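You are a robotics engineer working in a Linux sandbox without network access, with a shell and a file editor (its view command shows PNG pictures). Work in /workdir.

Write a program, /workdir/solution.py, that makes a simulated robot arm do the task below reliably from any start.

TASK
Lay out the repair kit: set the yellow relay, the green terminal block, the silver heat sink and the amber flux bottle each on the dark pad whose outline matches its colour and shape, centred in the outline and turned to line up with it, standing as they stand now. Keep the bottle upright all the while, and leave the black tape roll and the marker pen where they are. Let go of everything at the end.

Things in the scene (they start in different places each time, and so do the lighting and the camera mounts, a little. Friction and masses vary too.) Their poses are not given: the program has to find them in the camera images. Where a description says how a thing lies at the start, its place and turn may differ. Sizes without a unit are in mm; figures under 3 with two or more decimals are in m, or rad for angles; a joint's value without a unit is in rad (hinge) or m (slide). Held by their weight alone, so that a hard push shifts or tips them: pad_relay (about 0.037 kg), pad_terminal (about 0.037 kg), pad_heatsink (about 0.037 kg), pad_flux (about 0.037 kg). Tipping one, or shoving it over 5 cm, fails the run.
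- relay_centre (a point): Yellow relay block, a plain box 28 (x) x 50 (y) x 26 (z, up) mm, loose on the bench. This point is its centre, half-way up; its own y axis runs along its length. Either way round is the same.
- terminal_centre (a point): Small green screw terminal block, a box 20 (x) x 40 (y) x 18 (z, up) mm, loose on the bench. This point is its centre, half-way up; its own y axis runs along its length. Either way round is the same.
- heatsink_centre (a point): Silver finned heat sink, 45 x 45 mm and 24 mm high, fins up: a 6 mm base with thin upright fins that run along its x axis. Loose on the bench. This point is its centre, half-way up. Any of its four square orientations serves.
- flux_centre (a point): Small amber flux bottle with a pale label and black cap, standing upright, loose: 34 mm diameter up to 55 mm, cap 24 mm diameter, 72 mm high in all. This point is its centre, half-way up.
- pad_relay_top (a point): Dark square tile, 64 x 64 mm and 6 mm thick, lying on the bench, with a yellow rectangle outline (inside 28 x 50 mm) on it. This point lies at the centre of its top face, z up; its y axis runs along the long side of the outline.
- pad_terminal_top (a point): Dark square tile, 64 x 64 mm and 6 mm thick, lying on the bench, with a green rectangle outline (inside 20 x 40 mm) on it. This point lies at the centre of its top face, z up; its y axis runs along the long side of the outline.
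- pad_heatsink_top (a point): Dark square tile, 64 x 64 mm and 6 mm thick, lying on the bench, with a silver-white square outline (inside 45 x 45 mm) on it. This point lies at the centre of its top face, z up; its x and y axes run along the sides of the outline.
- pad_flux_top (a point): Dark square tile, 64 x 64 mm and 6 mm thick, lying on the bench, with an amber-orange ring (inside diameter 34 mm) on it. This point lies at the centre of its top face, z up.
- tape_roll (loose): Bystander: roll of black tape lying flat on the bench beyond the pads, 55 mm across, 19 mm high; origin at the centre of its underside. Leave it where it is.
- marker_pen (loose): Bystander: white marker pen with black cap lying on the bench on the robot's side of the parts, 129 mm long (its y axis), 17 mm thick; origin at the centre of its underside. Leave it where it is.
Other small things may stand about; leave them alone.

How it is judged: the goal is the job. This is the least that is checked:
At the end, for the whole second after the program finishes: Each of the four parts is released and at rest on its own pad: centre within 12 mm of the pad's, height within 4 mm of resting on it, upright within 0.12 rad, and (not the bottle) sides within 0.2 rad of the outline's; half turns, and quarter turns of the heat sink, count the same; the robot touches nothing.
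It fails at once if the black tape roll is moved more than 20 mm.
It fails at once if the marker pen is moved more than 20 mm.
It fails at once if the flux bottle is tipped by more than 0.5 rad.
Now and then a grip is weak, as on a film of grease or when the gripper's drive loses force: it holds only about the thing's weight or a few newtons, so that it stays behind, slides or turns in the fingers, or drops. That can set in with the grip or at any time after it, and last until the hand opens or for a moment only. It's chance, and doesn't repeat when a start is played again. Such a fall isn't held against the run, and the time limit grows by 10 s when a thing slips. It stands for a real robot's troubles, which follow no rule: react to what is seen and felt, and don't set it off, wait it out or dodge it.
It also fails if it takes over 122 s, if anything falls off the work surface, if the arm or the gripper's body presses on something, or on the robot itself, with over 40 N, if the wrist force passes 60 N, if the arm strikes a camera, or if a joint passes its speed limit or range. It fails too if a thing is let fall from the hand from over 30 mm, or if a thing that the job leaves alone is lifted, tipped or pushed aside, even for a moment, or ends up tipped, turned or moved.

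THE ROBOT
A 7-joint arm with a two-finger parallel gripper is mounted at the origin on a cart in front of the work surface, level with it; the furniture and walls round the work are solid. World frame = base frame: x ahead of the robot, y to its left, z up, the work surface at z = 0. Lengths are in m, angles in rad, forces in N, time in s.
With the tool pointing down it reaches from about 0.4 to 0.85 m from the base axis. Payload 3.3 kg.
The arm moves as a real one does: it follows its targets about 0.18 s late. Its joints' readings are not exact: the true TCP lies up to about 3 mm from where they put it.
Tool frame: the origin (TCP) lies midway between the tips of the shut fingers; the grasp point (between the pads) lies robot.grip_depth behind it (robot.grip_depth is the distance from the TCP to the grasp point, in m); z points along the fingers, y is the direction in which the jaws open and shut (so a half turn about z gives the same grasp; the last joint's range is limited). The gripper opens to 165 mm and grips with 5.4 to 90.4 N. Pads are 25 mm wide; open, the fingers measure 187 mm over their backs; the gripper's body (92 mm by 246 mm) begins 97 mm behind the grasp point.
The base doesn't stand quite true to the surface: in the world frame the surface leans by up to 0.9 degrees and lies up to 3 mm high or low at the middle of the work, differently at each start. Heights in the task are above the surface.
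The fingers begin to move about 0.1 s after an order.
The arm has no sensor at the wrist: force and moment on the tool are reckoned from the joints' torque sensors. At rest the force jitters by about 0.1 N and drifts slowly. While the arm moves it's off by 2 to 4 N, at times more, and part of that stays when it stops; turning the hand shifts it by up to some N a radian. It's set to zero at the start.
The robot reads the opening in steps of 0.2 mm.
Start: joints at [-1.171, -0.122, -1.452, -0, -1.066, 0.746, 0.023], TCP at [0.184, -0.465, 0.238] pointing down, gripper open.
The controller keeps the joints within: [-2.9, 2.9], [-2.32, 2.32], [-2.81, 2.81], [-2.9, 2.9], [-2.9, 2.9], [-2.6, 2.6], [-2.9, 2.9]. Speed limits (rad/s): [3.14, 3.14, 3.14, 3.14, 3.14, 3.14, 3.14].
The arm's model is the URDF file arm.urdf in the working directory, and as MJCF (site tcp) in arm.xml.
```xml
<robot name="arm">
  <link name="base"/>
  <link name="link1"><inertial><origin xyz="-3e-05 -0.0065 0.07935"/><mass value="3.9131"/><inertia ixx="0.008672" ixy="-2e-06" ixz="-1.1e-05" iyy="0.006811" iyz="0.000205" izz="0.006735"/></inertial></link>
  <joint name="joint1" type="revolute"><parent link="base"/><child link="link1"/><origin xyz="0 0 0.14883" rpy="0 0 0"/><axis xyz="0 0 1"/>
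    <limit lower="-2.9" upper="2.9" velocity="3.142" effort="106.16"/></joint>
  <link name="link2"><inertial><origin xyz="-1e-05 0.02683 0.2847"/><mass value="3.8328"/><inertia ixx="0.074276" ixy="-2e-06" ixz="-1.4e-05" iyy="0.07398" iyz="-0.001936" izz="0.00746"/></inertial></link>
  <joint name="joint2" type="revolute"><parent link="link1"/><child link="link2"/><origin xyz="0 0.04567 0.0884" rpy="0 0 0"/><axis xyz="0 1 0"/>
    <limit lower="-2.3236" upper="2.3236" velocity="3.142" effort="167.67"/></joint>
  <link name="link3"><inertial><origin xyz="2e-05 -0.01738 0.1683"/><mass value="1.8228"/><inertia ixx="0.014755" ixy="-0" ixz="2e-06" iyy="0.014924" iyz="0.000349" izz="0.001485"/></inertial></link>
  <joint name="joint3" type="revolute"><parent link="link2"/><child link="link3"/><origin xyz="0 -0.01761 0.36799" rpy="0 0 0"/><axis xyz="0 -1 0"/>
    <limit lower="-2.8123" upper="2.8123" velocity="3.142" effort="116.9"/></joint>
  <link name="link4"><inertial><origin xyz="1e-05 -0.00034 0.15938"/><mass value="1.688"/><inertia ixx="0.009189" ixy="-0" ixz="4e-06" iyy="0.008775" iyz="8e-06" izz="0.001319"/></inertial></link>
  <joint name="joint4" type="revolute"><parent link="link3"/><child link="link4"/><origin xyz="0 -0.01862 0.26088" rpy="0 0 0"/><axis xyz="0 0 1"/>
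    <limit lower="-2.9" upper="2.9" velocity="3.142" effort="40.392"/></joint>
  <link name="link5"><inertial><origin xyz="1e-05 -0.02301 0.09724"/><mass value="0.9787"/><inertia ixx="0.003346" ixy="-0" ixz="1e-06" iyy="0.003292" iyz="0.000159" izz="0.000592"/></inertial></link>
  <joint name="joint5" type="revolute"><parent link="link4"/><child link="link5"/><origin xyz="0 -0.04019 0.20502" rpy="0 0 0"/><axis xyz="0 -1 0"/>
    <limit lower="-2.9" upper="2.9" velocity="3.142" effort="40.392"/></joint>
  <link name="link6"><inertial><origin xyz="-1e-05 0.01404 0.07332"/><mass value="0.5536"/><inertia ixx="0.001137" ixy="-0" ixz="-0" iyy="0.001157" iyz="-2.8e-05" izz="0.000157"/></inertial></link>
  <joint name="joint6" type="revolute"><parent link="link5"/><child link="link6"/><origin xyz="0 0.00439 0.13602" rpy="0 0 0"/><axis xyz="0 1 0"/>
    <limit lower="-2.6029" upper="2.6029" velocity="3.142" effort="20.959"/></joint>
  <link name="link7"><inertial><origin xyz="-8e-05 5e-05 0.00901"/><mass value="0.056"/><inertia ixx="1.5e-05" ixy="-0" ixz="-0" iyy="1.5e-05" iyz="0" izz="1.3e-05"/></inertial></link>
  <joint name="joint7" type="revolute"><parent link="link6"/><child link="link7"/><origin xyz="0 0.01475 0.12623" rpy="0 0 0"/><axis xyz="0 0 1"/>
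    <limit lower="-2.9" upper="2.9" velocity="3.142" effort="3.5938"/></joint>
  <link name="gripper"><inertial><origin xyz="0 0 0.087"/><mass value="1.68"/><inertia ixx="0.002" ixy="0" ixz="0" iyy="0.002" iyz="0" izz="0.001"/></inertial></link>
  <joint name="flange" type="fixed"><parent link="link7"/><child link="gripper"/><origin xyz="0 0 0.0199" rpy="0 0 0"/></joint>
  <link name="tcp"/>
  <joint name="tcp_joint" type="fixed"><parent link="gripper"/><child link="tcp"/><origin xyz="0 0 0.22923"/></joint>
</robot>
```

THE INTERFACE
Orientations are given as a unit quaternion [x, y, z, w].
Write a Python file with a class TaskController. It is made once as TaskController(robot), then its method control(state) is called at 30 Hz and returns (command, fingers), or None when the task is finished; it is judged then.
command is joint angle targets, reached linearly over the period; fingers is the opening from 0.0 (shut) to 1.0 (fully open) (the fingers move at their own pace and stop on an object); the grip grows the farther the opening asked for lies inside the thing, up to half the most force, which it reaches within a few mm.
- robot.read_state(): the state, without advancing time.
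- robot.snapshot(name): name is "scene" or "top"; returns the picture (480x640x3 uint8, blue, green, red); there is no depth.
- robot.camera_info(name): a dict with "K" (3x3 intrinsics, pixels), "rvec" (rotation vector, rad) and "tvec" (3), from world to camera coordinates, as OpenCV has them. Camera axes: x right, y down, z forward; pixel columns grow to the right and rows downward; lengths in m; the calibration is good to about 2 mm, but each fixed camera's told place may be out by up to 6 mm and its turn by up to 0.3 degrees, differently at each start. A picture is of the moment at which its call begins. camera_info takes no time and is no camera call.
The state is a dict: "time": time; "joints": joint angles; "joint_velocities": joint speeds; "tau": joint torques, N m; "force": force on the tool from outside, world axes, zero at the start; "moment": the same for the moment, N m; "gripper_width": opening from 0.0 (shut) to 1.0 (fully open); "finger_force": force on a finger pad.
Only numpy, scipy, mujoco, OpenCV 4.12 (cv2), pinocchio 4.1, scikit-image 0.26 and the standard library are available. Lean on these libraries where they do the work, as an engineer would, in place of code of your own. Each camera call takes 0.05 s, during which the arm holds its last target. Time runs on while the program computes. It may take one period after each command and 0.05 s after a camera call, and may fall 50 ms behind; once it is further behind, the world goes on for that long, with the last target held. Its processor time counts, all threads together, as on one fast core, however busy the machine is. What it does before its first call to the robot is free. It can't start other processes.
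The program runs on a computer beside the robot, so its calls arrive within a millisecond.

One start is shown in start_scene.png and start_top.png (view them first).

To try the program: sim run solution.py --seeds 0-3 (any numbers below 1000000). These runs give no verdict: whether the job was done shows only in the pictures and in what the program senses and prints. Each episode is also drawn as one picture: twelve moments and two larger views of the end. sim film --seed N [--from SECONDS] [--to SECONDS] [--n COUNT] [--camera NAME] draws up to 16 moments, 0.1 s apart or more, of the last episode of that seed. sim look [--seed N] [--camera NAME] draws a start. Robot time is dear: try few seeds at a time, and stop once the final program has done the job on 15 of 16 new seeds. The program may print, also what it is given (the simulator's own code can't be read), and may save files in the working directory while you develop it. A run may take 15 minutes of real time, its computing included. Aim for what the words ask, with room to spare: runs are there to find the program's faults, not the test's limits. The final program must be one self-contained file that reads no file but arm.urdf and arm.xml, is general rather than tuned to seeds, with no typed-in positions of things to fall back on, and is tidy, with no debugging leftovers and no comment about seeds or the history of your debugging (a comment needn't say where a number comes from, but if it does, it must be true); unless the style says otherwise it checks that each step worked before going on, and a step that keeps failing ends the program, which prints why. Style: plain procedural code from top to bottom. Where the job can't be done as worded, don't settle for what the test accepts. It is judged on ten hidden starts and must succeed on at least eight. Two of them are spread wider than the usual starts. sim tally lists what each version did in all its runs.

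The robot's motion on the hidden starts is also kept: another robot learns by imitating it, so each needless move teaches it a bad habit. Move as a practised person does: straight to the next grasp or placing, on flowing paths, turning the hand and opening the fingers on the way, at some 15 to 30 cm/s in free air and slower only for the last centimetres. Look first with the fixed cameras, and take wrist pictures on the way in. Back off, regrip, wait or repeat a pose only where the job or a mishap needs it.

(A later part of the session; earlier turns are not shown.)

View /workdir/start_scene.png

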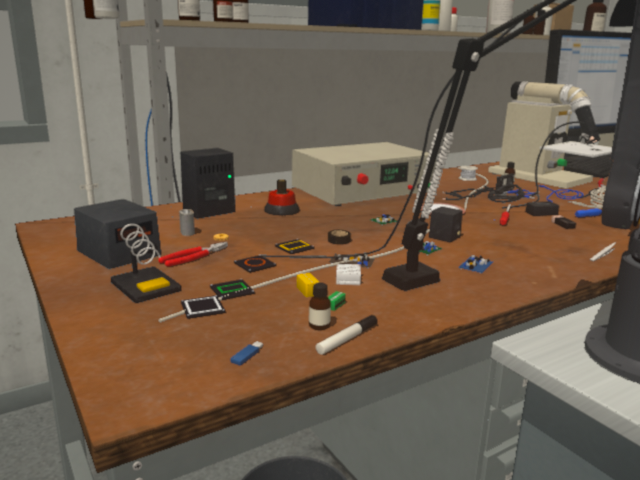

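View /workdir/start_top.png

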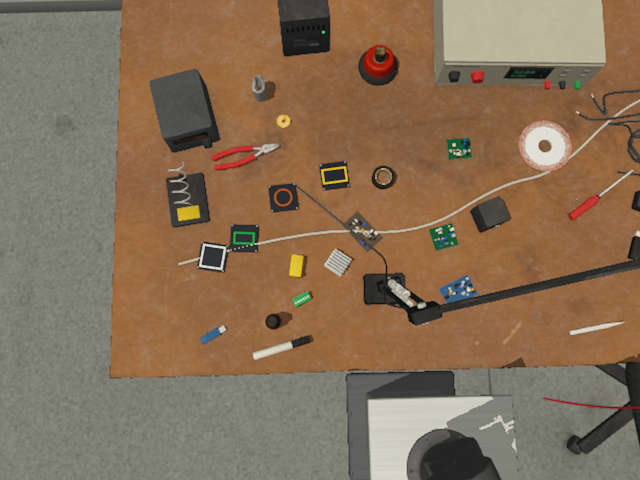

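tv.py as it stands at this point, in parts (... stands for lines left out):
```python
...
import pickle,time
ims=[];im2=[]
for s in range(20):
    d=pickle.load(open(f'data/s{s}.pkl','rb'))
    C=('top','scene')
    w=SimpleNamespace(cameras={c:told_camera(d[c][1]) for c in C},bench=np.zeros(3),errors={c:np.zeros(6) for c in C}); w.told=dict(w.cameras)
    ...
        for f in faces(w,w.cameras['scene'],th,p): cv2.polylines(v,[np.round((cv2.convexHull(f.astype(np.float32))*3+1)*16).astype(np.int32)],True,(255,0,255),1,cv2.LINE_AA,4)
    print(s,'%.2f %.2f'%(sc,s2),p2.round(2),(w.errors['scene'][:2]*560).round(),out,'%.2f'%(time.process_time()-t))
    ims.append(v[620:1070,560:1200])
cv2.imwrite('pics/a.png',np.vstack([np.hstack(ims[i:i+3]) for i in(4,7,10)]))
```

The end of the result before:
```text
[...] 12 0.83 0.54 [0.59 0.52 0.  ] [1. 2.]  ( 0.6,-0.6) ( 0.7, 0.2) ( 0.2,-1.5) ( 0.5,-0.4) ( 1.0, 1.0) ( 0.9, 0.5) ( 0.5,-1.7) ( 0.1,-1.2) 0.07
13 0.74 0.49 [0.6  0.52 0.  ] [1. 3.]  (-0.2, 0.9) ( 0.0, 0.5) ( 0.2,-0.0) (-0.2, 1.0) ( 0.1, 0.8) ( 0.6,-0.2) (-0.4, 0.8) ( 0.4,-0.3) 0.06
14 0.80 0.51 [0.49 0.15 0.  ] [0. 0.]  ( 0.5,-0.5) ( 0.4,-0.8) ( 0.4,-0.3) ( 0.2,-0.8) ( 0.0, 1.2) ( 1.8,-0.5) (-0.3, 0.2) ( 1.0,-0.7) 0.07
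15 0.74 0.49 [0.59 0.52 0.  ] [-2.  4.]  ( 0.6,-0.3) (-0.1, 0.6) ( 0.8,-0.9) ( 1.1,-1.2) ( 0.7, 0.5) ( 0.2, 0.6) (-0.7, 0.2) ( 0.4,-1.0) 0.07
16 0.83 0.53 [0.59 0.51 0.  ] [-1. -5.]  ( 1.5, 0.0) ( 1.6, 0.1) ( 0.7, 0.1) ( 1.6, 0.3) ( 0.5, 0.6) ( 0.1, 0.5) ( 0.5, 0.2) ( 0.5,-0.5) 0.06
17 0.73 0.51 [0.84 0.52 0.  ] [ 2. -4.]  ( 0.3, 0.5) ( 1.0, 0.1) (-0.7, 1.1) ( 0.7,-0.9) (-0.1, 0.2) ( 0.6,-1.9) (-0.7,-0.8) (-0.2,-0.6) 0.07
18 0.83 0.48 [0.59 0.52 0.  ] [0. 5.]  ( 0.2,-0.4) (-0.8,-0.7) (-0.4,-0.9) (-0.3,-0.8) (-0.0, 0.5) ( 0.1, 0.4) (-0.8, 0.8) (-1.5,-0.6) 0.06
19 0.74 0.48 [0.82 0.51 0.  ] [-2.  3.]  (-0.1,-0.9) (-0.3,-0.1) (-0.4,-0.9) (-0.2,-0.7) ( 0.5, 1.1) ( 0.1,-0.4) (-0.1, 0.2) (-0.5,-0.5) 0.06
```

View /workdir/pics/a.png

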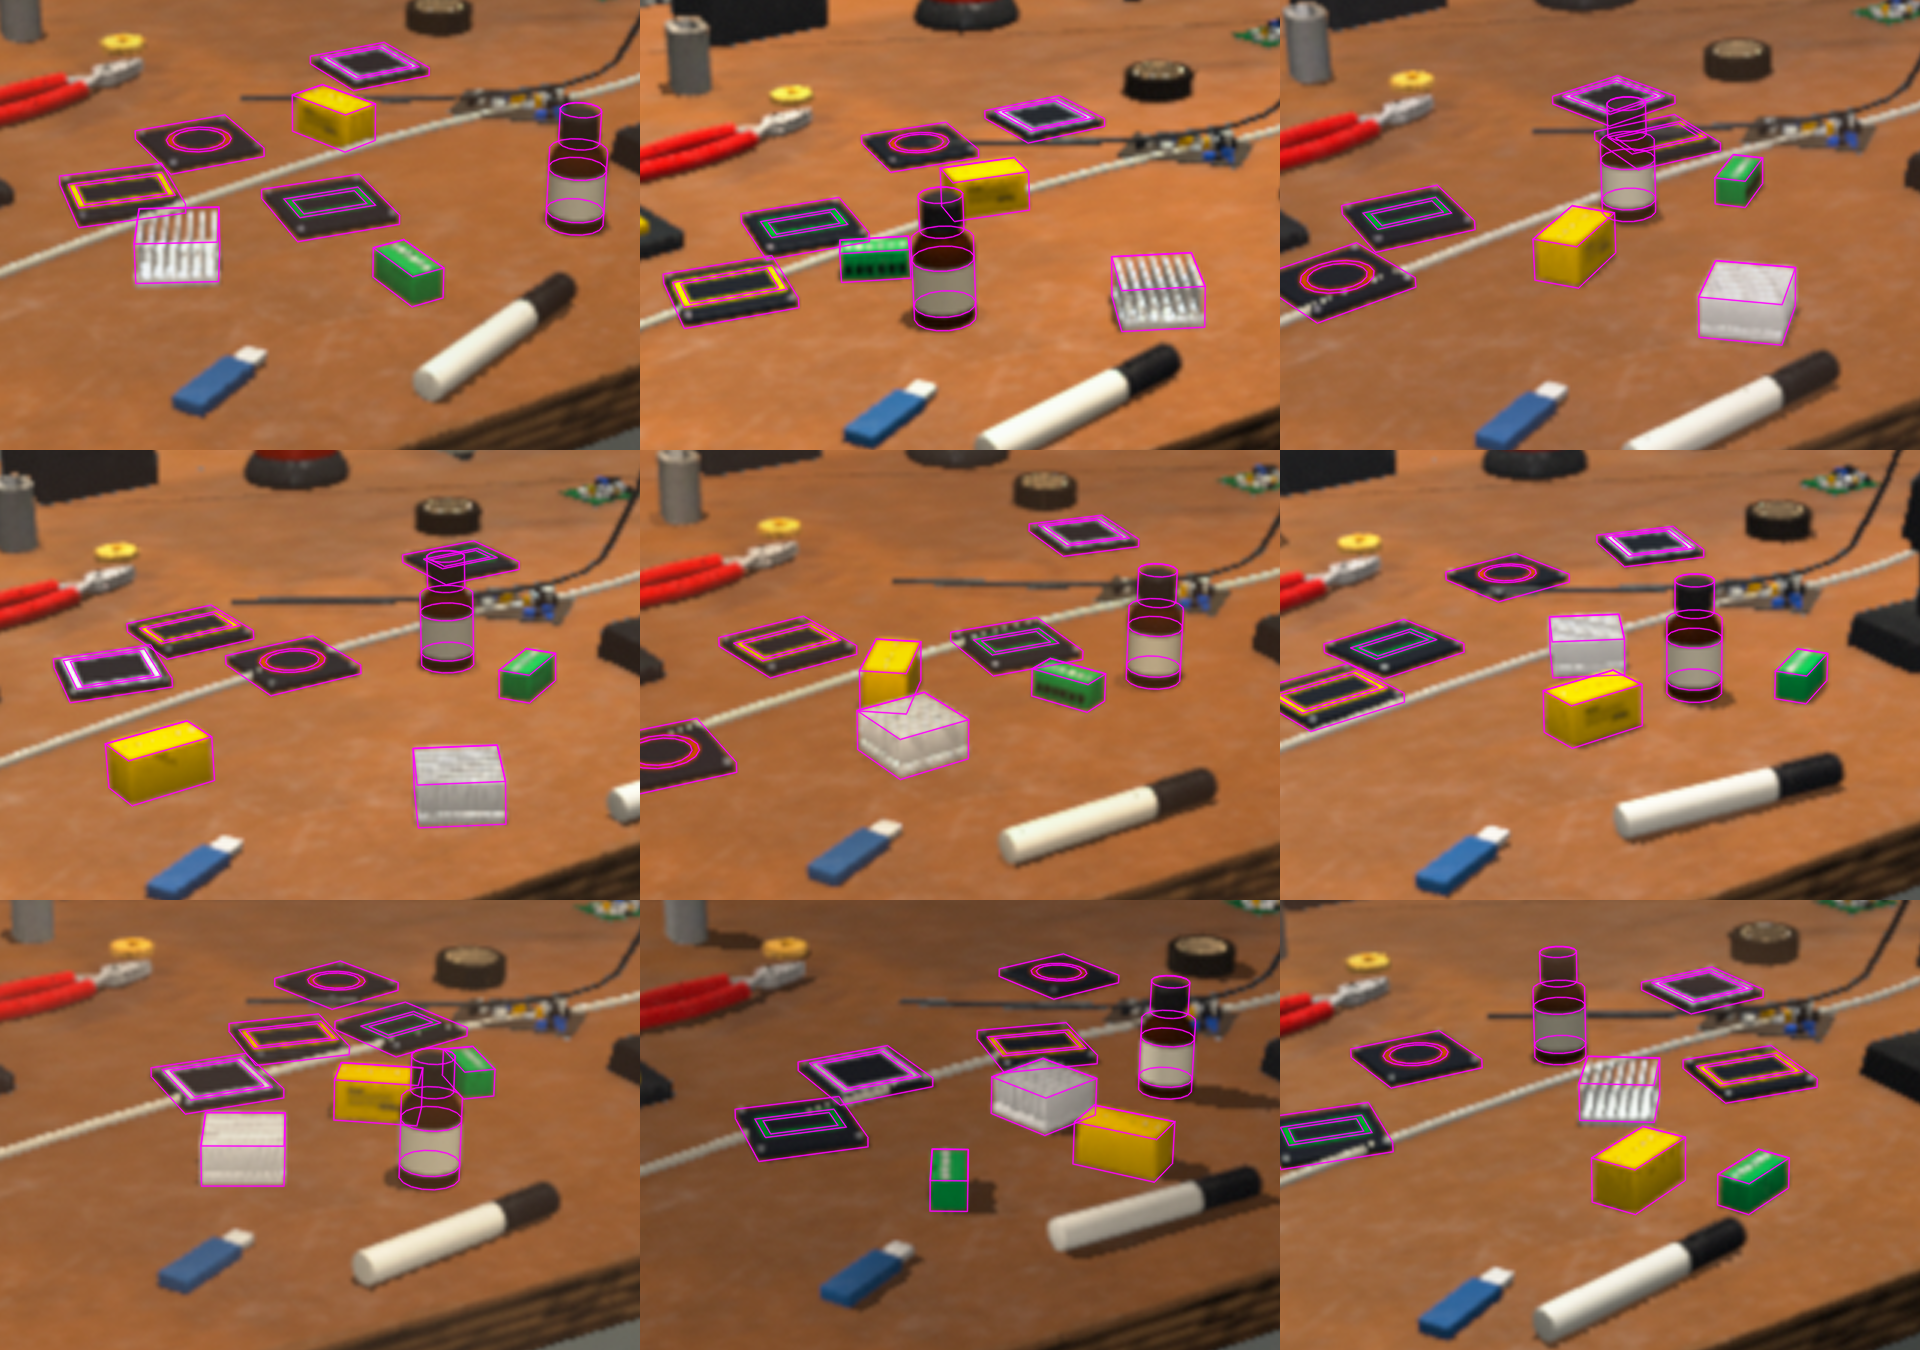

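```bash
cd /workdir; python3 - <<'E'
s=open('p1.py').read().replace("MIN_SCORE=.3\n","").replace("(0.008, 0.035)","(0.009, 0.036)")
s=s.replace("import BPoly","import BSpline")
s=s.replace("CLUTTER_HEIGHT = 0.022\n","CLUTTER_HEIGHT = 0.020\nMIN_SCORE = 0.3\nTRIES = 4\nPLACE_TOLERANCE, TURN_TOLERANCE = 0.005, 0.09\n")
s=s.replace("""                 green=green,
""","""                 green=green,
                 clutter=(hue < 5) | (hue >= 18) | (saturation < 105) | (value < 0.25),
""")
s=s.replace('''MODEL = mujoco''','''CAMERA_MOUNT = ((0.047, 0, 0.128), (0.020, 0.018, 0.022))   # centre and half sizes

CRUISE, BOTTLE_CRUISE, CLIMB, LAND, CREEP = 0.26, 0.19, 0.13, 0.06, 0.014   # m/s
TURN_RATE, FINGER_RATE = 1.7, 0.07   # rad/s, m/s
WRIST_LIMIT = 2.7
MARGIN = 0.012        # room wanted around the hand and its load
JAW_GAP = 0.008       # room on each side of a part between the open fingers
SQUEEZE = 0.0015      # how far inside a part the fingers are ordered
HOLD_FORCE, TOUCH_FORCE, BUMP_FORCE = 4.0, 4.0, 10.0

# The way from the start to the work leads between the robot's base and the lamp.
GATE = np.array([(0.17, -0.17, 0.25, -0.3, 0.6), (0.17, 0.21, 0.23, 0.0, 0.3)])
# Here the arm hides none of the work from either camera.
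LOOKOUT_XY, LOOKOUT_Z = np.array([0.19, 0.37]), 0.19

MODEL = mujoco''')
s+='''

def survey(world):
    """Find the pads, the parts and whatever else lies about, with the arm out of the way."""
    pictures = {name: world.robot.snapshot(name) for name in world.cameras}
    masks = {name: colour_masks(picture) for name, picture in pictures.items()}
    allowed = open_bench(world)
    for thing in world.things:
        if thing.period is None:
            aim_scene_camera(world, masks["scene"], [t for t in world.things if t.pose is not None])
        locate(world, pictures, masks, thing, allowed)
        cv2.circle(allowed, cell_of(thing.pose), round(max(thing.size[:2]) / 2 / CELL), 0, -1)
    world.stereo = [(thing.pixel, mark(world, "scene", pictures["scene"], thing, thing.pose)[1], thing.mark_z)
                    for thing in world.things]

    camera = world.cameras["top"]
    clutter = (bench_map(masks["top"]["clutter"], camera, 0) > 0.5) * open_bench(world)
    for thing in world.things:
        seen = back_project(camera, np.vstack(faces(world, camera, thing, thing.pose)), world.bench, 0)
        cv2.fillConvexPoly(clutter, cv2.convexHull(np.int32([cell_of(point) for point in seen])), 0)
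    clutter = cv2.morphologyEx(clutter, cv2.MORPH_OPEN, np.ones((5, 5), np.uint8))
    xy = cell_xy(np.argwhere(clutter[::3, ::3].T) * 3)
    world.clutter_pixels = project(camera, np.c_[xy, np.zeros(len(xy))])


def look_again(world):
    """Find the parts anew from the lookout, each near where it was last known to be."""
    pictures = {name: world.robot.snapshot(name) for name in world.cameras}
    masks = {name: colour_masks(picture) for name, picture in pictures.items()}
    for part in world.parts:
        allowed = np.zeros_like(open_bench(world))
        cv2.circle(allowed, cell_of(part.pose), round(0.1 / CELL), 1, -1)
        locate(world, pictures, masks, part, allowed & open_bench(world))
        part.base = support(world, part.pose)
    for thing in world.things:
        thing.pose, thing.pixel = mark(world, "top", pictures["top"], thing, thing.pose)


def support(world, pose):
    """The height above the bench of what a part at this pose stands on."""
    pads = [part.pad.pose for part in world.parts]
    return PAD_HEIGHT * any(np.abs((pose - pad)[:2] @ turn(pad[2])).max() < PAD_SIDE / 2 for pad in pads)


def misfit(part):
    """How far a part is from the middle of its outline, and how far out of line with it."""
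    offset = part.pose - part.pad.pose
    return np.hypot(*offset[:2]), abs(wrap(offset[2], part.period)) if part.period else 0.0


def is_placed(part):
    distance, angle = misfit(part)
    return distance < PLACE_TOLERANCE and angle < TURN_TOLERANCE


# ---------------------------------------------------------------- calibration

def housing_outline(camera, joints, side_on):
    """Points along the outline of the hand's housing, with their outward normals in the picture."""
    angles = (np.arange(4)[:, None] + np.linspace(0, 1, 4)).ravel() * np.pi / 2
    centres = np.repeat(outline_of(2, 2, False), 4, axis=0) * (np.array(HOUSING_HALF) - HOUSING_CORNER)
    ring = centres + HOUSING_CORNER * np.c_[np.cos(angles), np.sin(angles)]
    position, rotation = tcp_frame(joints)
    corners = position + np.vstack([np.c_[ring, np.full(16, -z)] for z in HOUSING_Z]) @ rotation.T
    pixels = project(camera, corners)
    hull = cv2.convexHull(pixels.astype(np.float32), returnPoints=False)[:, 0]
    edges = list(zip(hull, np.roll(hull, -1)))
    if side_on:
        # From the side it is the dark walls that stand out, so their upper edge replaces the lid's far edge.
        edges = [e for e in edges if min(e) < 16] + [(j + 16, i + 16) for i, j in edges if max(i, j) < 16]
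    points, normals = [], []
    for i, j in edges:
        along = pixels[j] - pixels[i]
        length = np.linalg.norm(along)
        for part_way in np.arange(1, length, 3) / length:
            points.append(corners[i] + part_way * (corners[j] - corners[i]))
            normals.append((along[1] / length, -along[0] / length))
    return np.array(points), np.array(normals)


def sight_hand(world, name):
    """Take a picture and note where the edges of the hand's housing lie in it."""
    joints = world.robot.read_state()["joints"]
    picture = world.robot.snapshot(name).astype(np.float32)
    points, normals = housing_outline(world.cameras[name], joints, side_on=name == "scene")
    pixels = project(world.cameras[name], points)
    # The housing is darker than the wall behind it and greyer than the bench below it.
    backdrop = picture[..., 1] if name == "scene" else (picture[..., 2] - picture[..., 0]) / 2
    slopes = [cv2.Scharr(backdrop, -1, *axis, scale=1 / 32) for axis in ((1, 0), (0, 1))]

    def edge_strength(places, order):
        return sum(map_coordinates(slope, places[..., ::-1].transpose(2, 0, 1), order=order) * normal
                   for slope, normal in zip(slopes, normals.T))

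    reach = 4 if world.sightings[name] else 14
    shifts = np.mgrid[-reach:reach + 1, -reach:reach + 1].reshape(2, -1).T
    pixels = pixels + shifts[edge_strength(pixels + shifts[:, None], 0).clip(-3, 12).sum(axis=1).argmax()]
    steps = np.linspace(-2, 2, 17)
    strength = edge_strength(pixels + steps[:, None, None] * normals, 1)
    peak = strength.max(axis=0)
    found = (peak > 6) & (np.maximum(strength[0], strength[-1]) < 0.7 * peak)
    weights = (strength - 0.6 * peak).clip(1e-9)
    pixels = pixels + (steps @ weights / weights.sum(axis=0))[:, None] * normals
    if found.sum() >= 15:
        world.sightings[name].append(np.c_[points, normals, pixels][found])


def calibrate(world):
    """Solve for the errors of both cameras and the lie of the bench, then update all positions."""
    spread = np.r_[np.tile([0.0025] * 3 + [0.0035] * 3, 2), 0.003, 0.008, 0.008]
    from_top, from_side, heights = map(np.array, zip(*world.stereo))
    edges = {name: np.vstack(seen) for name, seen in world.sightings.items() if seen}

    def unpack(scaled):
        top, scene, bench = np.split(scaled * spread, [6, 12])
        errors = dict(top=top, scene=scene)
        return errors, {name: corrected(world.told[name], errors[name]) for name in errors}, bench

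    def residuals(scaled):
        _, cameras, bench = unpack(scaled)
        marks = back_project(cameras["top"], from_top, bench, heights)
        terms = [scaled, np.arcsinh((project(cameras["scene"], marks) - from_side).ravel() / 0.7)]
        for name, seen in edges.items():
            gaps = ((project(cameras[name], seen[:, :3]) - seen[:, 5:]) * seen[:, 3:5]).sum(axis=1)
            terms.append(0.25 * np.arcsinh(gaps / 0.5))
        return np.concatenate(terms)

    start = np.r_[world.errors["top"], world.errors["scene"], world.bench] / spread
    solved = least_squares(residuals, start, ftol=1e-3, max_nfev=12).x
    world.errors, world.cameras, world.bench = unpack(solved)
    for thing in world.things:
        thing.pose[:2] = back_project(world.cameras["top"], thing.pixel[None], world.bench,
                                      thing.base + thing.mark_z)[0, :2]


def set_pose(world, part, pose):
    """Note where the hand has left a part."""
    part.pose, part.base = pose.copy(), support(world, pose)
    z = bench_z(world.bench, pose[:2]) + part.base + part.mark_z
    part.pixel = project(world.cameras["top"], np.r_[pose[:2], z])


# ---------------------------------------------------------------- planning

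def obstacles(world, ignored=()):
    """Everything the hand has to miss, as spheres (x, y, z, radius); low things by their tops."""
    clutter = back_project(world.cameras["top"], world.clutter_pixels, world.bench, 0)
    spheres = [np.c_[clutter + (0, 0, CLUTTER_HEIGHT), np.zeros(len(clutter))]]
    for a, b, radius in FURNITURE:
        centres = np.linspace(a, b, 2 + int(np.linalg.norm(np.subtract(a, b)) / 0.02))
        spheres.append(np.c_[centres, np.full(len(centres), radius)])
    for thing in world.things:
        if any(thing is other for other in ignored):
            continue
        for outline, _, top in thing.layers[:1] if thing.period else thing.layers[-2:]:
            rim = np.linspace(outline, np.roll(outline, 1, axis=0), 24 // len(outline), endpoint=False).reshape(-1, 2)
            xy = thing.pose[:2] + rim @ turn(thing.pose[2]).T
            spheres.append(np.c_[xy, bench_z(world.bench, xy) + thing.base + top, np.zeros(len(xy))])
    return np.vstack(spheres)


def clearance(poses, openings, spheres, load=None):
    """The distance from the hand and its load to the nearest sphere, for each of the poses."""
    reach = spheres[:, 3:] + np.where(spheres[:, 2:3] + spheres[:, 3:] > 0.08, 0.15, 0.08)
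    near = (spheres[:, :2] > poses[:, :2].min(axis=0) - reach) & (spheres[:, :2] < poses[:, :2].max(axis=0) + reach)
    spheres = spheres[near.all(axis=1)]
    dx, dy, z = (spheres[None, :, :3] - poses[:, None, :3]).transpose(2, 0, 1)
    cos, sin = np.cos(poses[:, 3:4]), np.sin(poses[:, 3:4])
    x, y = cos * dx + sin * dy, np.abs(cos * dy - sin * dx)
    finger_y = (np.reshape(openings, (-1, 1)) + FINGER_THICKNESS) / 2
    boxes = [((0, finger_y, 0.055), (FINGER_WIDTH / 2, FINGER_THICKNESS / 2, 0.055)),
             ((0, 0, 0.17), (*HOUSING_HALF, 0.0615)), CAMERA_MOUNT] + ([load] if load else [])
    nearest = np.ones(len(poses))
    for centre, half in boxes:
        gaps = [np.abs(at - c) - h for at, c, h in zip((x, y, z), centre, half)]
        distance = np.sqrt(sum(np.maximum(gap, 0) ** 2 for gap in gaps)) + np.minimum(np.max(gaps, axis=0), 0)
        nearest = np.minimum(nearest, (distance - spheres[:, 3]).min(axis=1, initial=1))
    return nearest


def timed(poses, speeds):
    """One pose per period along a polyline, with the corners and the changes of speed rounded."""
    steps = np.diff(poses, axis=0)
    durations = np.maximum(np.linalg.norm(steps[:, :3], axis=1) / speeds, np.abs(steps[:, 3]) / TURN_RATE)
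    times = np.r_[0, np.cumsum(durations)]
    window = np.hanning(15)[1:-1]
    ticks = np.arange(-5, times[-1] / DT + 7) * DT
    path = np.column_stack([np.interp(ticks, times, column) for column in poses.T])
    return convolve1d(path, window / window.sum(), axis=0, mode="nearest")


def route(world, goal, opening, spheres, lifts, speed=CRUISE, load=None, via=()):
    """The shortest and lowest flowing path to the goal that keeps clear: up by the first lift,
    across, and down by the second. Returns its poses and the opening of the fingers at each."""
    start = world.hand
    up = np.array([0, 0, 1.0, 0, 0])
    at_ends = clearance(np.array([start, goal]), [world.opening, opening], spheres, load)
    options = itertools.product((0, 0.02, 0.065) if lifts[0] else (0,), (0, 0.02, 0.065) if lifts[1] else (0,),
                                (0, 0.06, -0.06, 0.12, -0.12))
    best = None
    for rise, fall, bend in sorted(options, key=lambda o: o[0] + o[1] + 0.6 * abs(o[2])):
        controls = [start + (lifts[0] + rise) * up, *via, goal + (lifts[1] + fall) * up]
        heading = controls[-1][:2] - controls[-2][:2]
        middle = (controls[-1] + controls[-2]) / 2
        middle[:2] += bend * heading[::-1] * (-1, 1) / max(np.hypot(*heading), 0.1)
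        controls.insert(-1, middle)
        knots = np.r_[0, 0, np.linspace(0, 1, len(controls) - 1), 1, 1]
        across = BSpline(knots, np.array(controls), 2)(np.linspace(0, 1, 25))
        path = timed(np.vstack([start, across, goal + min(lifts[1], 0.010) * up, goal]),
                     np.r_[CLIMB, np.full(24, speed), CLIMB, LAND])
        from_start, to_goal = (np.linalg.norm(path[:, :2] - end[:2], axis=1) for end in (start, goal))
        risen = np.maximum.accumulate((path[:, 2] > start[2] + 0.7 * lifts[0] - 1e-4) | (from_start > 0.02))
        openings = np.where(risen, opening, world.opening)
        wanted = np.minimum(MARGIN, np.minimum(at_ends[0] + 0.2 * from_start, at_ends[1] + 0.2 * to_goal))
        shortfall = (wanted[::2] - clearance(path[::2], openings[::2], spheres, load)).max()
        if best is None or shortfall < best[0]:
            best = (shortfall, path, openings)
        if shortfall < 0.002:
            break
    if best[0] > MARGIN:
        raise Stop(f"no clear way to ({goal[0]:.2f}, {goal[1]:.2f})")
    return best[1:]


def grasp_pose(world, part, yaw):
    """Where the hand grips the part; the fingertips stay above any pad beside it."""
    beside_pad = any(np.hypot(*(part.pose - other.pad.pose)[:2]) < 0.07 for other in world.parts)
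    z = max(part.base + part.grip_z, beside_pad * (PAD_HEIGHT + 0.003))
    return hand_pose(part.pose[:2], bench_z(world.bench, part.pose[:2]) + z, yaw)


def load_box(part, along, across):
    """The part in the hand, as a box (centre, half sizes) that reaches up between the fingers."""
    return (0, 0, 0.05 - part.grip_z), (along / 2, across / 2, 0.05)


def choose_grip(world, part, hand_yaw):
    """The turns of the hand for picking and placing that need the least turning and leave room."""
    def usable(yaws, thing):
        return yaws[np.abs(np.arctan2(thing.pose[1], thing.pose[0]) - yaws) < WRIST_LIMIT]

    def cramp(poses, width, spheres):
        room = clearance(np.array(poses), width + 2 * JAW_GAP, spheres)
        return (np.maximum(MARGIN - room, 0) / 0.005) ** 2

    spheres = obstacles(world, [part, part.pad])
    place_z = bench_z(world.bench, part.pad.pose[:2]) + PAD_HEIGHT + part.grip_z
    width, length, _ = part.size
    if part.period is None:
        anyhow = hand_yaw + np.arange(-16, 17) * np.pi / 12
        ways = [(BOTTLE_CAP, load_box(part, width, width), anyhow, anyhow, 0.0)]
    else:
        halves, alike = np.arange(-4, 5) * np.pi, np.arange(-8, 9) * part.period
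        ways = [(across, load_box(part, along, across), part.pose[2] + twist + halves,
                 part.pad.pose[2] + twist + alike, 2.0 * (across > along))
                for across, along, twist in ((width, length, np.pi / 2), (length, width, 0.0))]
    grips = []
    for across, load, picks, places, awkward in ways:
        picks, places = usable(picks, part), usable(places, part.pad)
        at_pick = cramp([grasp_pose(world, part, yaw) for yaw in picks], across, spheres)
        at_place = cramp([hand_pose(part.pad.pose[:2], place_z, yaw) for yaw in places], across, spheres)
        for (pick, a), (place, b) in itertools.product(zip(picks, at_pick), zip(places, at_place)):
            cost = abs(pick - hand_yaw) + 1.1 * abs(place - pick) + awkward + a + b
            grips.append(SimpleNamespace(cost=cost, width=across, load=load, pick=pick, place=place, cramp=a + b))
    return min(grips, key=lambda grip: grip.cost)


def choose_order(world, parts, start):
    """The order with the shortest way in which the fewest loads have to pass another part."""
    def cost(order):
        places = {part.name: part.pose[:2] for part in world.parts}
        total, hand = 0.0, start
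        for part in order:
            line = np.linspace(places.pop(part.name), part.pad.pose[:2], 12)
            total += np.hypot(*(line[0] - hand))
            for name, place in places.items():
                if np.linalg.norm(line - place, axis=1).min() < 0.065:
                    total += 0.3 if "bottle" in (name, part.name) else 0.1
            places[part.name] = hand = line[-1]
        return total

    return min(itertools.permutations(parts), key=cost)


# ---------------------------------------------------------------- moving

def command(world, pose=None, opening=None):
    """The next command; what is not given stays as it was."""
    if pose is not None:
        world.hand = pose
    if opening is not None:
        world.opening = opening
    return joints_for(world.hand), float(np.clip(world.opening / STROKE, 0, 1))


def jaw_width(world):
    return world.state["gripper_width"] * STROKE


def pushed_up(world):
    """The upward force on the tool, reckoned from its level a moment ago, since the reading drifts."""
    return world.forces[-1] - np.median(world.forces[-14:-3] or world.forces)


def settle(world, tolerance):
    """Hold the target until the arm has caught up with it."""
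    for _ in range(15):
        if np.linalg.norm(tcp_frame(world.state["joints"])[0] - world.hand[:3]) < tolerance:
            return
        yield command(world)


def yield_to_contact(world):
    """Stop where the arm is, so that it does not press any further."""
    return command(world, np.r_[tcp_frame(world.state["joints"])[0], world.hand[3:]])


def go_to_lookout(world):
    yaw = np.pi * np.round(world.hand[3] / np.pi).clip(0, 1)
    goal = hand_pose(LOOKOUT_XY, LOOKOUT_Z, yaw)
    path, _ = route(world, goal, world.opening, obstacles(world), (0.04, 0))
    for pose in path:
        yield command(world, pose)
    yield from settle(world, 0.02)


def reach_for(world, part, grip):
    """Bring the open fingers down around the part. The first time, the cameras are calibrated
    on the way in and the end of the path is corrected. False if the fingers meet something."""
    first = world.hand[1] < 0
    goal = grasp_pose(world, part, grip.pick)
    path, openings = route(world, goal, grip.width + 2 * JAW_GAP, obstacles(world),
                           (0 if first else 0.034, 0.045 if first else 0.034), via=GATE if first else ())
    for step in range(len(path)):
        to_go = len(path) - step
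        if first and to_go == 38:
            sight_hand(world, "scene")
        if first and to_go == 26:
            sight_hand(world, "top")
        if first and to_go == 25:
            calibrate(world)
            blend = 0.5 - 0.5 * np.cos(np.pi * np.minimum(np.arange(to_go) / 10, 1))
            path[step:] += blend[:, None] * (grasp_pose(world, part, grip.pick) - goal)
        if to_go < 15 and pushed_up(world) > BUMP_FORCE:
            yield yield_to_contact(world)
            return False
        yield command(world, path[step], openings[step])
    yield from settle(world, 0.003)
    return True


def close_on(world, width):
    """Close the fingers gently. True if they stop with force on something of the given width."""
    while world.opening > width - SQUEEZE:
        yield command(world, opening=max(world.opening - FINGER_RATE * DT, width - SQUEEZE))
    for name in world.cameras:
        sight_hand(world, name)
        yield command(world)
    calibrate(world)
    for _ in range(20):
        yield command(world, opening=jaw_width(world) - SQUEEZE)
        if world.state["finger_force"] > HOLD_FORCE or jaw_width(world) < width - 0.004:
            break
    return world.state["finger_force"] > HOLD_FORCE and abs(jaw_width(world) - width) < 0.004


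def still_held(world, width):
    """If the grip fades the fingers close further: they either hold again or find nothing."""
    if world.state["finger_force"] < HOLD_FORCE:
        world.opening = width - 0.008
    return jaw_width(world) > width - 0.004


def carry(world, part, grip):
    """Carry the gripped part to its pad and lower it until it touches. False if it is lost."""
    width = jaw_width(world)
    # The jaws have centred the part between them, but not along them.
    along = (part.pose[:2] - world.hand[:2]) @ turn(grip.pick)[:, 0]
    height = world.hand[2] - bench_z(world.bench, part.pose[:2]) - part.base
    xy = part.pad.pose[:2] - along * turn(grip.place)[:, 0]
    set_pose(world, part, np.r_[world.hand[:2] + along * turn(grip.pick)[:, 0], part.pose[2]])
    goal = hand_pose(xy, bench_z(world.bench, xy) + PAD_HEIGHT + height + 0.003, grip.place)
    path, _ = route(world, goal, world.opening, obstacles(world, [part, part.pad]), (0.028, 0.019),
                    CRUISE if part.period else BOTTLE_CRUISE, grip.load)
    creep = np.arange(1, 0.007 / CREEP / DT + 5).clip(0, 0.007 / CREEP / DT) * CREEP * DT
    path = np.vstack([path, np.tile(goal, (len(creep) - 4, 1))])
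    path[-len(creep):, 2] -= creep
    for pose in path:
        if not still_held(world, width):
            where = tcp_frame(world.state["joints"])[0][:2]
            if np.hypot(*(where - part.pose[:2])) > 0.03:
                set_pose(world, part, np.r_[where, part.pose[2] + pose[3] - grip.pick])
            return False
        landing = np.hypot(*(pose[:2] - xy)) < 0.002
        if landing and pushed_up(world) > TOUCH_FORCE:
            yield yield_to_contact(world)
            break
        yield command(world, pose)
    set_pose(world, part, part.pad.pose)
    return True


def let_go(world, width):
    """Open the fingers by the gap and wait until they are off the part."""
    for _ in range(30):
        yield command(world, opening=width + 2 * JAW_GAP)
        if jaw_width(world) > width + JAW_GAP:
            return
    raise Stop("the fingers do not open")


def transfer(world, part):
    """One try at moving a part to its pad. Returns what went wrong, if anything."""
    grip = choose_grip(world, part, world.hand[3] if world.hand[1] > 0 else GATE[-1, 3])
    if not (yield from reach_for(world, part, grip)):
        return "the fingers met something on the way down"
    if not (yield from close_on(world, grip.width)):
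        trouble = "no firm grip"
    elif not (yield from carry(world, part, grip)):
        trouble = "it slipped out of the fingers"
    else:
        trouble = None
    yield from let_go(world, grip.width)
    return trouble


def lay_out_kit(world):
    survey(world)
    tries = dict.fromkeys(PARTS, 0)
    while waiting := [part for part in world.parts if not is_placed(part)]:
        for part in choose_order(world, waiting, world.hand[:2] if world.hand[1] > 0 else GATE[-1, :2]):
            tries[part.name] += 1
            if tries[part.name] > TRIES:
                raise Stop(f"the {part.name} is not on its pad after {TRIES} tries")
            trouble = yield from transfer(world, part)
            if trouble:
                print(f"{world.state['time']:.1f} s, {part.name}: {trouble}")
                break
        yield from go_to_lookout(world)
        look_again(world)
    for part in world.parts:
        distance, angle = misfit(part)
        print(f"{part.name}: on its pad, seen {1000 * distance:.1f} mm off centre and {angle:.2f} rad out of line")


class TaskController:
    def __init__(self, robot):
        parts, pads = map(list, zip(*map(new_things, PARTS)))
        told = {name: told_camera(robot.camera_info(name)) for name in ("top", "scene")}
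        joints = robot.read_state()["joints"]
        position, _ = tcp_frame(joints)
        self.world = SimpleNamespace(
            robot=robot, state=None, forces=[], parts=parts, things=pads + parts,
            told=told, cameras=dict(told), errors={name: np.zeros(6) for name in told}, bench=np.zeros(3),
            sightings={name: [] for name in told}, stereo=None, clutter_pixels=None,
            hand=np.r_[position, joints[0] - joints[6], joints[5]], opening=STROKE)
        self.steps = lay_out_kit(self.world)

    def control(self, state):
        self.world.state = state
        self.world.forces.append(state["force"][2])
        try:
            return next(self.steps, None)
        except Stop as reason:
            print(f"Stopped: {reason}")
            return None
'''
open('solution.py','w').write(s)
E
cat > dry.py <<'E'
# offline: plan all moves on saved starts, with a full-arm check against the lamp
import pickle,time,sys,glob
import solution as S
from solution import *
import kin
ARM=[('link2',(0,.03,0),(0,.03,.368),.055),('link3',(0,-.019,0),(0,-.019,.24),.046),('link4',(0,0,0),(0,0,.2),.033),('link5',(0,.08,0),(0,-.01,0),.046),('link5',(0,-.022,0),(0,-.022,.136),.036),('link6',(0,.015,0),(0,-.045,0),.038),('link6',(0,.015,0),(0,.015,.14),.031)]
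L=np.vstack([np.c_[np.linspace(a,b,25),np.full(25,r)] for a,b,r in FURNITURE[:4]])
def armclear(q):
    tcp_frame(q); o=[]
    for n,a,b,r in ARM:
        P=DATA.body(n).xpos+np.linspace(a,b,12)@DATA.body(n).xmat.reshape(3,3).T
        o.append((np.linalg.norm(P[:,None]-L[None,:,:3],axis=2)-L[:,3]).min()-r)
    return min(o)
class R:
    def __init__(s,d): s.d=d
    def snapshot(s,c): return s.d[c][0]
    def camera_info(s,c): return s.d[c][1]
    def read_state(s): return s.d['state']
def plan(w,draw=None):
    out='';T=0;am=1;qv=0
    for k,part in enumerate(choose_order(w,w.parts,GATE[-1,:2])):
        t=time.process_time()
        g=choose_grip(w,part,w.hand[3] if k else 0)
        sp=obstacles(w)
        p,o=route(w,grasp_pose(w,part,g.pick),g.width+2*JAW_GAP,sp,(.034*(k>0),.034),via=() if k else GATE)
        t=time.process_time()-t
        c1=clearance(p,o,sp).min();w.hand=p[-1];w.opening=g.width
        sp=obstacles(w,[part,part.pad]);t2=time.process_time()
        p2,o2=route(w,hand_pose(part.pad.pose[:2],part.grip_z+.009,g.place),g.width,sp,(.028,.019),load=g.load)
        t2=time.process_time()-t2
        c2=clearance(p2,o2,sp,g.load).min();w.hand=p2[-1];w.opening=g.width+2*JAW_GAP;set_pose(w,part,part.pad.pose)
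        Q=np.array([joints_for(x) for x in np.vstack([p,p2])]);am=min(am,min(armclear(q) for q in Q[::3]));qv=max(qv,np.abs(np.diff(Q,axis=0)).max()*30);T+=len(Q)/30
        out+=' | %s w%.0f y%.1f>%.1f c%.0f,%.0f h%.0f t%.0f,%.0f'%(part.name[:4],g.width*1e3,g.pick,g.place,c1*1e3,c2*1e3,(p2[:,2].max()-part.grip_z)*1e3,t*1e3,t2*1e3)
        if draw is not None:
            for pp,col in((p,(255,255,0)),(p2,(255,0,255))): cv2.polylines(draw,[np.int32(np.c_[.66-pp[:,1],.85-pp[:,0]]*800)],False,col,1,cv2.LINE_AA)
    return out+' T%.0f arm%.0f qv%.1f'%(T,am*1e3,qv)
if __name__=='__main__':
  from ortho import ortho
  ims=[]
  for s in range(20):
    d=pickle.load(open(f'data/s{s}.pkl','rb')); w=TaskController(R(d)).world
    t=time.process_time();survey(w);t=time.process_time()-t
    im=ortho(*d['top'],x0=.1,x1=.85,y0=-.1,y1=.66,res=.00125)
    for p in back_project(w.cameras['top'],w.clutter_pixels,w.bench,0): cv2.circle(im,(int((.66-p[1])*800),int((.85-p[0])*800)),1,(0,255,0),-1)
    try: print(s,'%.2f'%t,plan(w,im))
    except Stop as e: print(s,e)
    ims.append(im)
  cv2.imwrite('pics/a.png',np.vstack([np.hstack(ims[i:i+4]) for i in(0,4,8)]))
E
OMP_NUM_THREADS=1 python3 dry.py
```

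View /workdir/pics/a.png

```text
0 0.46  | heat w45 y-0.7>-1.5 c8,14 h28 t4,1 | bott w24 y-1.5>-1.5 c8,13 h28 t4,1 | rela w28 y0.9>1.8 c8,30 h28 t3,1 | term w20 y1.6>1.7 c8,38 h28 t3,1 T16 arm49 qv1.8
1 0.46  | rela w50 y-1.4>0.2 c8,13 h28 t5,1 | bott w24 y0.2>0.2 c8,23 h45 t4,2 | term w20 y-1.2>-1.6 c8,43 h28 t11,1 | heat w45 y-1.5>-1.6 c8,11 h45 t3,2 T17 arm58 qv1.7
2 0.46  | rela w28 y0.7>1.4 c8,14 h28 t5,1 | heat w45 y1.3>1.4 c8,16 h44 t3,2 | bott w24 y1.4>1.4 c8,21 h28 t4,1 | term w20 y0.3>1.3 c8,16 h48 t4,4 T17 arm56 qv1.9
3 0.48  | term w20 y1.4>1.4 c8,36 h28 t5,1 | rela w28 y2.0>1.6 c8,29 h28 t3,1 | bott w24 y1.6>1.6 c8,41 h28 t4,1 | heat w45 y2.1>1.6 c8,13 h45 t4,1 T15 arm52 qv1.7
4 0.46  | rela w28 y0.2>1.4 c8,20 h28 t7,1 | heat w45 y1.1>1.6 c8,14 h28 t3,1 | bott w24 y1.6>1.6 c8,22 h28 t4,1 | term w20 y-0.0>1.4 c8,47 h28 t3,1 T18 arm50 qv1.9
5 0.46  | heat w45 y-0.5>-0.0 c8,16 h46 t3,2 | rela w28 y1.4>1.4 c8,22 h45 t3,1 | term w20 y1.1>1.4 c8,29 h28 t3,1 | bott w24 y1.4>1.4 c8,29 h28 t4,1 T17 arm55 qv1.5
6 0.44  | bott w24 y0.0>0.0 c8,16 h45 t7,2 | rela w28 y-1.0>-1.6 c8,20 h45 t3,1 | term w40 y0.7>-0.1 c8,13 h28 t3,1 | heat w45 y-0.8>-1.4 c8,16 h48 t3,4 T19 arm50 qv1.6
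7 0.43  | heat w45 y-0.5>-0.2 c8,14 h28 t3,1 | rela w28 y-1.5>-1.6 c8,10 h45 t3,1 | bott w24 y-1.6>-1.6 c8,29 h28 t3,1 | term w20 y-1.0>-1.6 c8,10 h28 t3,7 T17 arm51 qv2.0
8 0.43  | term w20 y0.4>1.5 c8,20 h28 t5,1 | rela w28 y2.5>1.7 c8,28 h28 t3,1 | heat w45 y1.7>1.4 c8,10 h46 t3,2 | bott w24 y1.4>1.4 c8,33 h28 t4,1 T17 arm48 qv1.9
9 0.45  | rela w28 y-1.5>-1.4 c8,19 h28 t4,1 | heat w45 y-0.5>-0.2 c8,20 h45 t3,2 | bott w24 y-0.2>-0.2 c8,15 h45 t4,1 | term w20 y-1.0>-1.4 c8,18 h28 t5,1 T18 arm48 qv1.8
10 0.44  | bott w24 y0.0>0.0 c8,14 h46 t4,2 | term w40 y1.3>0.2 c8,15 h28 t3,1 | rela w28 y0.9>1.4 c8,14 h28 t3,1 | heat w45 y1.1>1.5 c8,15 h28 t3,1 T16 arm73 qv1.6
11 0.44  | bott w24 y0.5>0.5 c8,17 h45 t9,1 | heat w45 y0.3>0.0 c8,12 h28 t3,1 | term w20 y-0.5>-1.7 c8,23 h28 t3,1 | rela w28 y0.6>1.3 c8,37 h28 t3,1 T17 arm78 qv1.7
12 0.43  | term w20 y-1.2>-1.8 c8,15 h45 t3,2 | rela w28 y-1.1>-1.7 c8,15 h44 t3,1 | bott w24 y-1.7>-1.7 c8,50 h28 t4,1 | heat w45 y-0.6>0.0 c8,9 h45 t3,2 T16 arm57 qv1.6
13 0.43  | rela w28 y0.6>1.8 c8,15 h45 t6,2 | heat w45 y1.2>1.5 c4,12 h28 t3,1 | term w20 y0.3>1.5 c8,28 h28 t3,1 | bott w24 y1.5>1.5 c8,18 h46 t4,2 T18 arm51 qv2.0
14 0.43  | rela w28 y1.4>1.8 c8,11 h45 t3,1 | heat w45 y1.3>1.4 c8,20 h28 t3,1 | term w20 y2.1>1.7 c8,32 h28 t3,1 | bott w24 y1.7>1.7 c8,16 h45 t3,2 T16 arm58 qv1.5
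15 0.43  | term w20 y-0.4>-1.4 c8,13 h45 t3,2 | heat w45 y-0.9>-1.6 c8,13 h28 t3,1 | bott w24 y-1.6>-1.6 c8,21 h28 t4,1 | rela w28 y-0.8>-1.7 c8,24 h28 t3,1 T16 arm60 qv1.5
16 0.42  | heat w45 y0.8>0.1 c8,28 h28 t9,1 | term w20 y-0.6>-1.4 c8,20 h28 t3,1 | bott w24 y-1.1>-1.1 c8,8 h28 t12,1 | rela w28 y-0.4>-1.6 c8,15 h28 t3,1 T18 arm51 qv1.6
17 0.45  | heat w45 y0.4>0.1 c8,13 h28 t6,1 | term w20 y-0.5>-1.5 c8,15 h28 t3,1 | bott w24 y-1.5>-1.5 c8,26 h28 t4,1 | rela w50 y-1.5>-0.1 c8,11 h48 t3,4 T17 arm48 qv1.8
18 0.43  | bott w24 y0.0>0.0 c8,25 h28 t11,1 | rela w28 y-0.3>-1.8 c8,10 h28 t3,1 | term w20 y-0.0>-1.5 c8,30 h28 t3,1 | heat w45 y-1.3>-1.5 c8,22 h28 t6,1 T18 arm43 qv1.9
19 0.43  | bott w24 y0.0>0.0 c8,26 h28 t4,1 | rela w28 y-0.3>-1.8 c8,22 h28 t3,1 | term w20 y-0.9>-1.6 c8,47 h28 t3,1 | heat w45 y-2.1>-1.6 c8,19 h28 t3,1 T16 arm64 qv1.6
```

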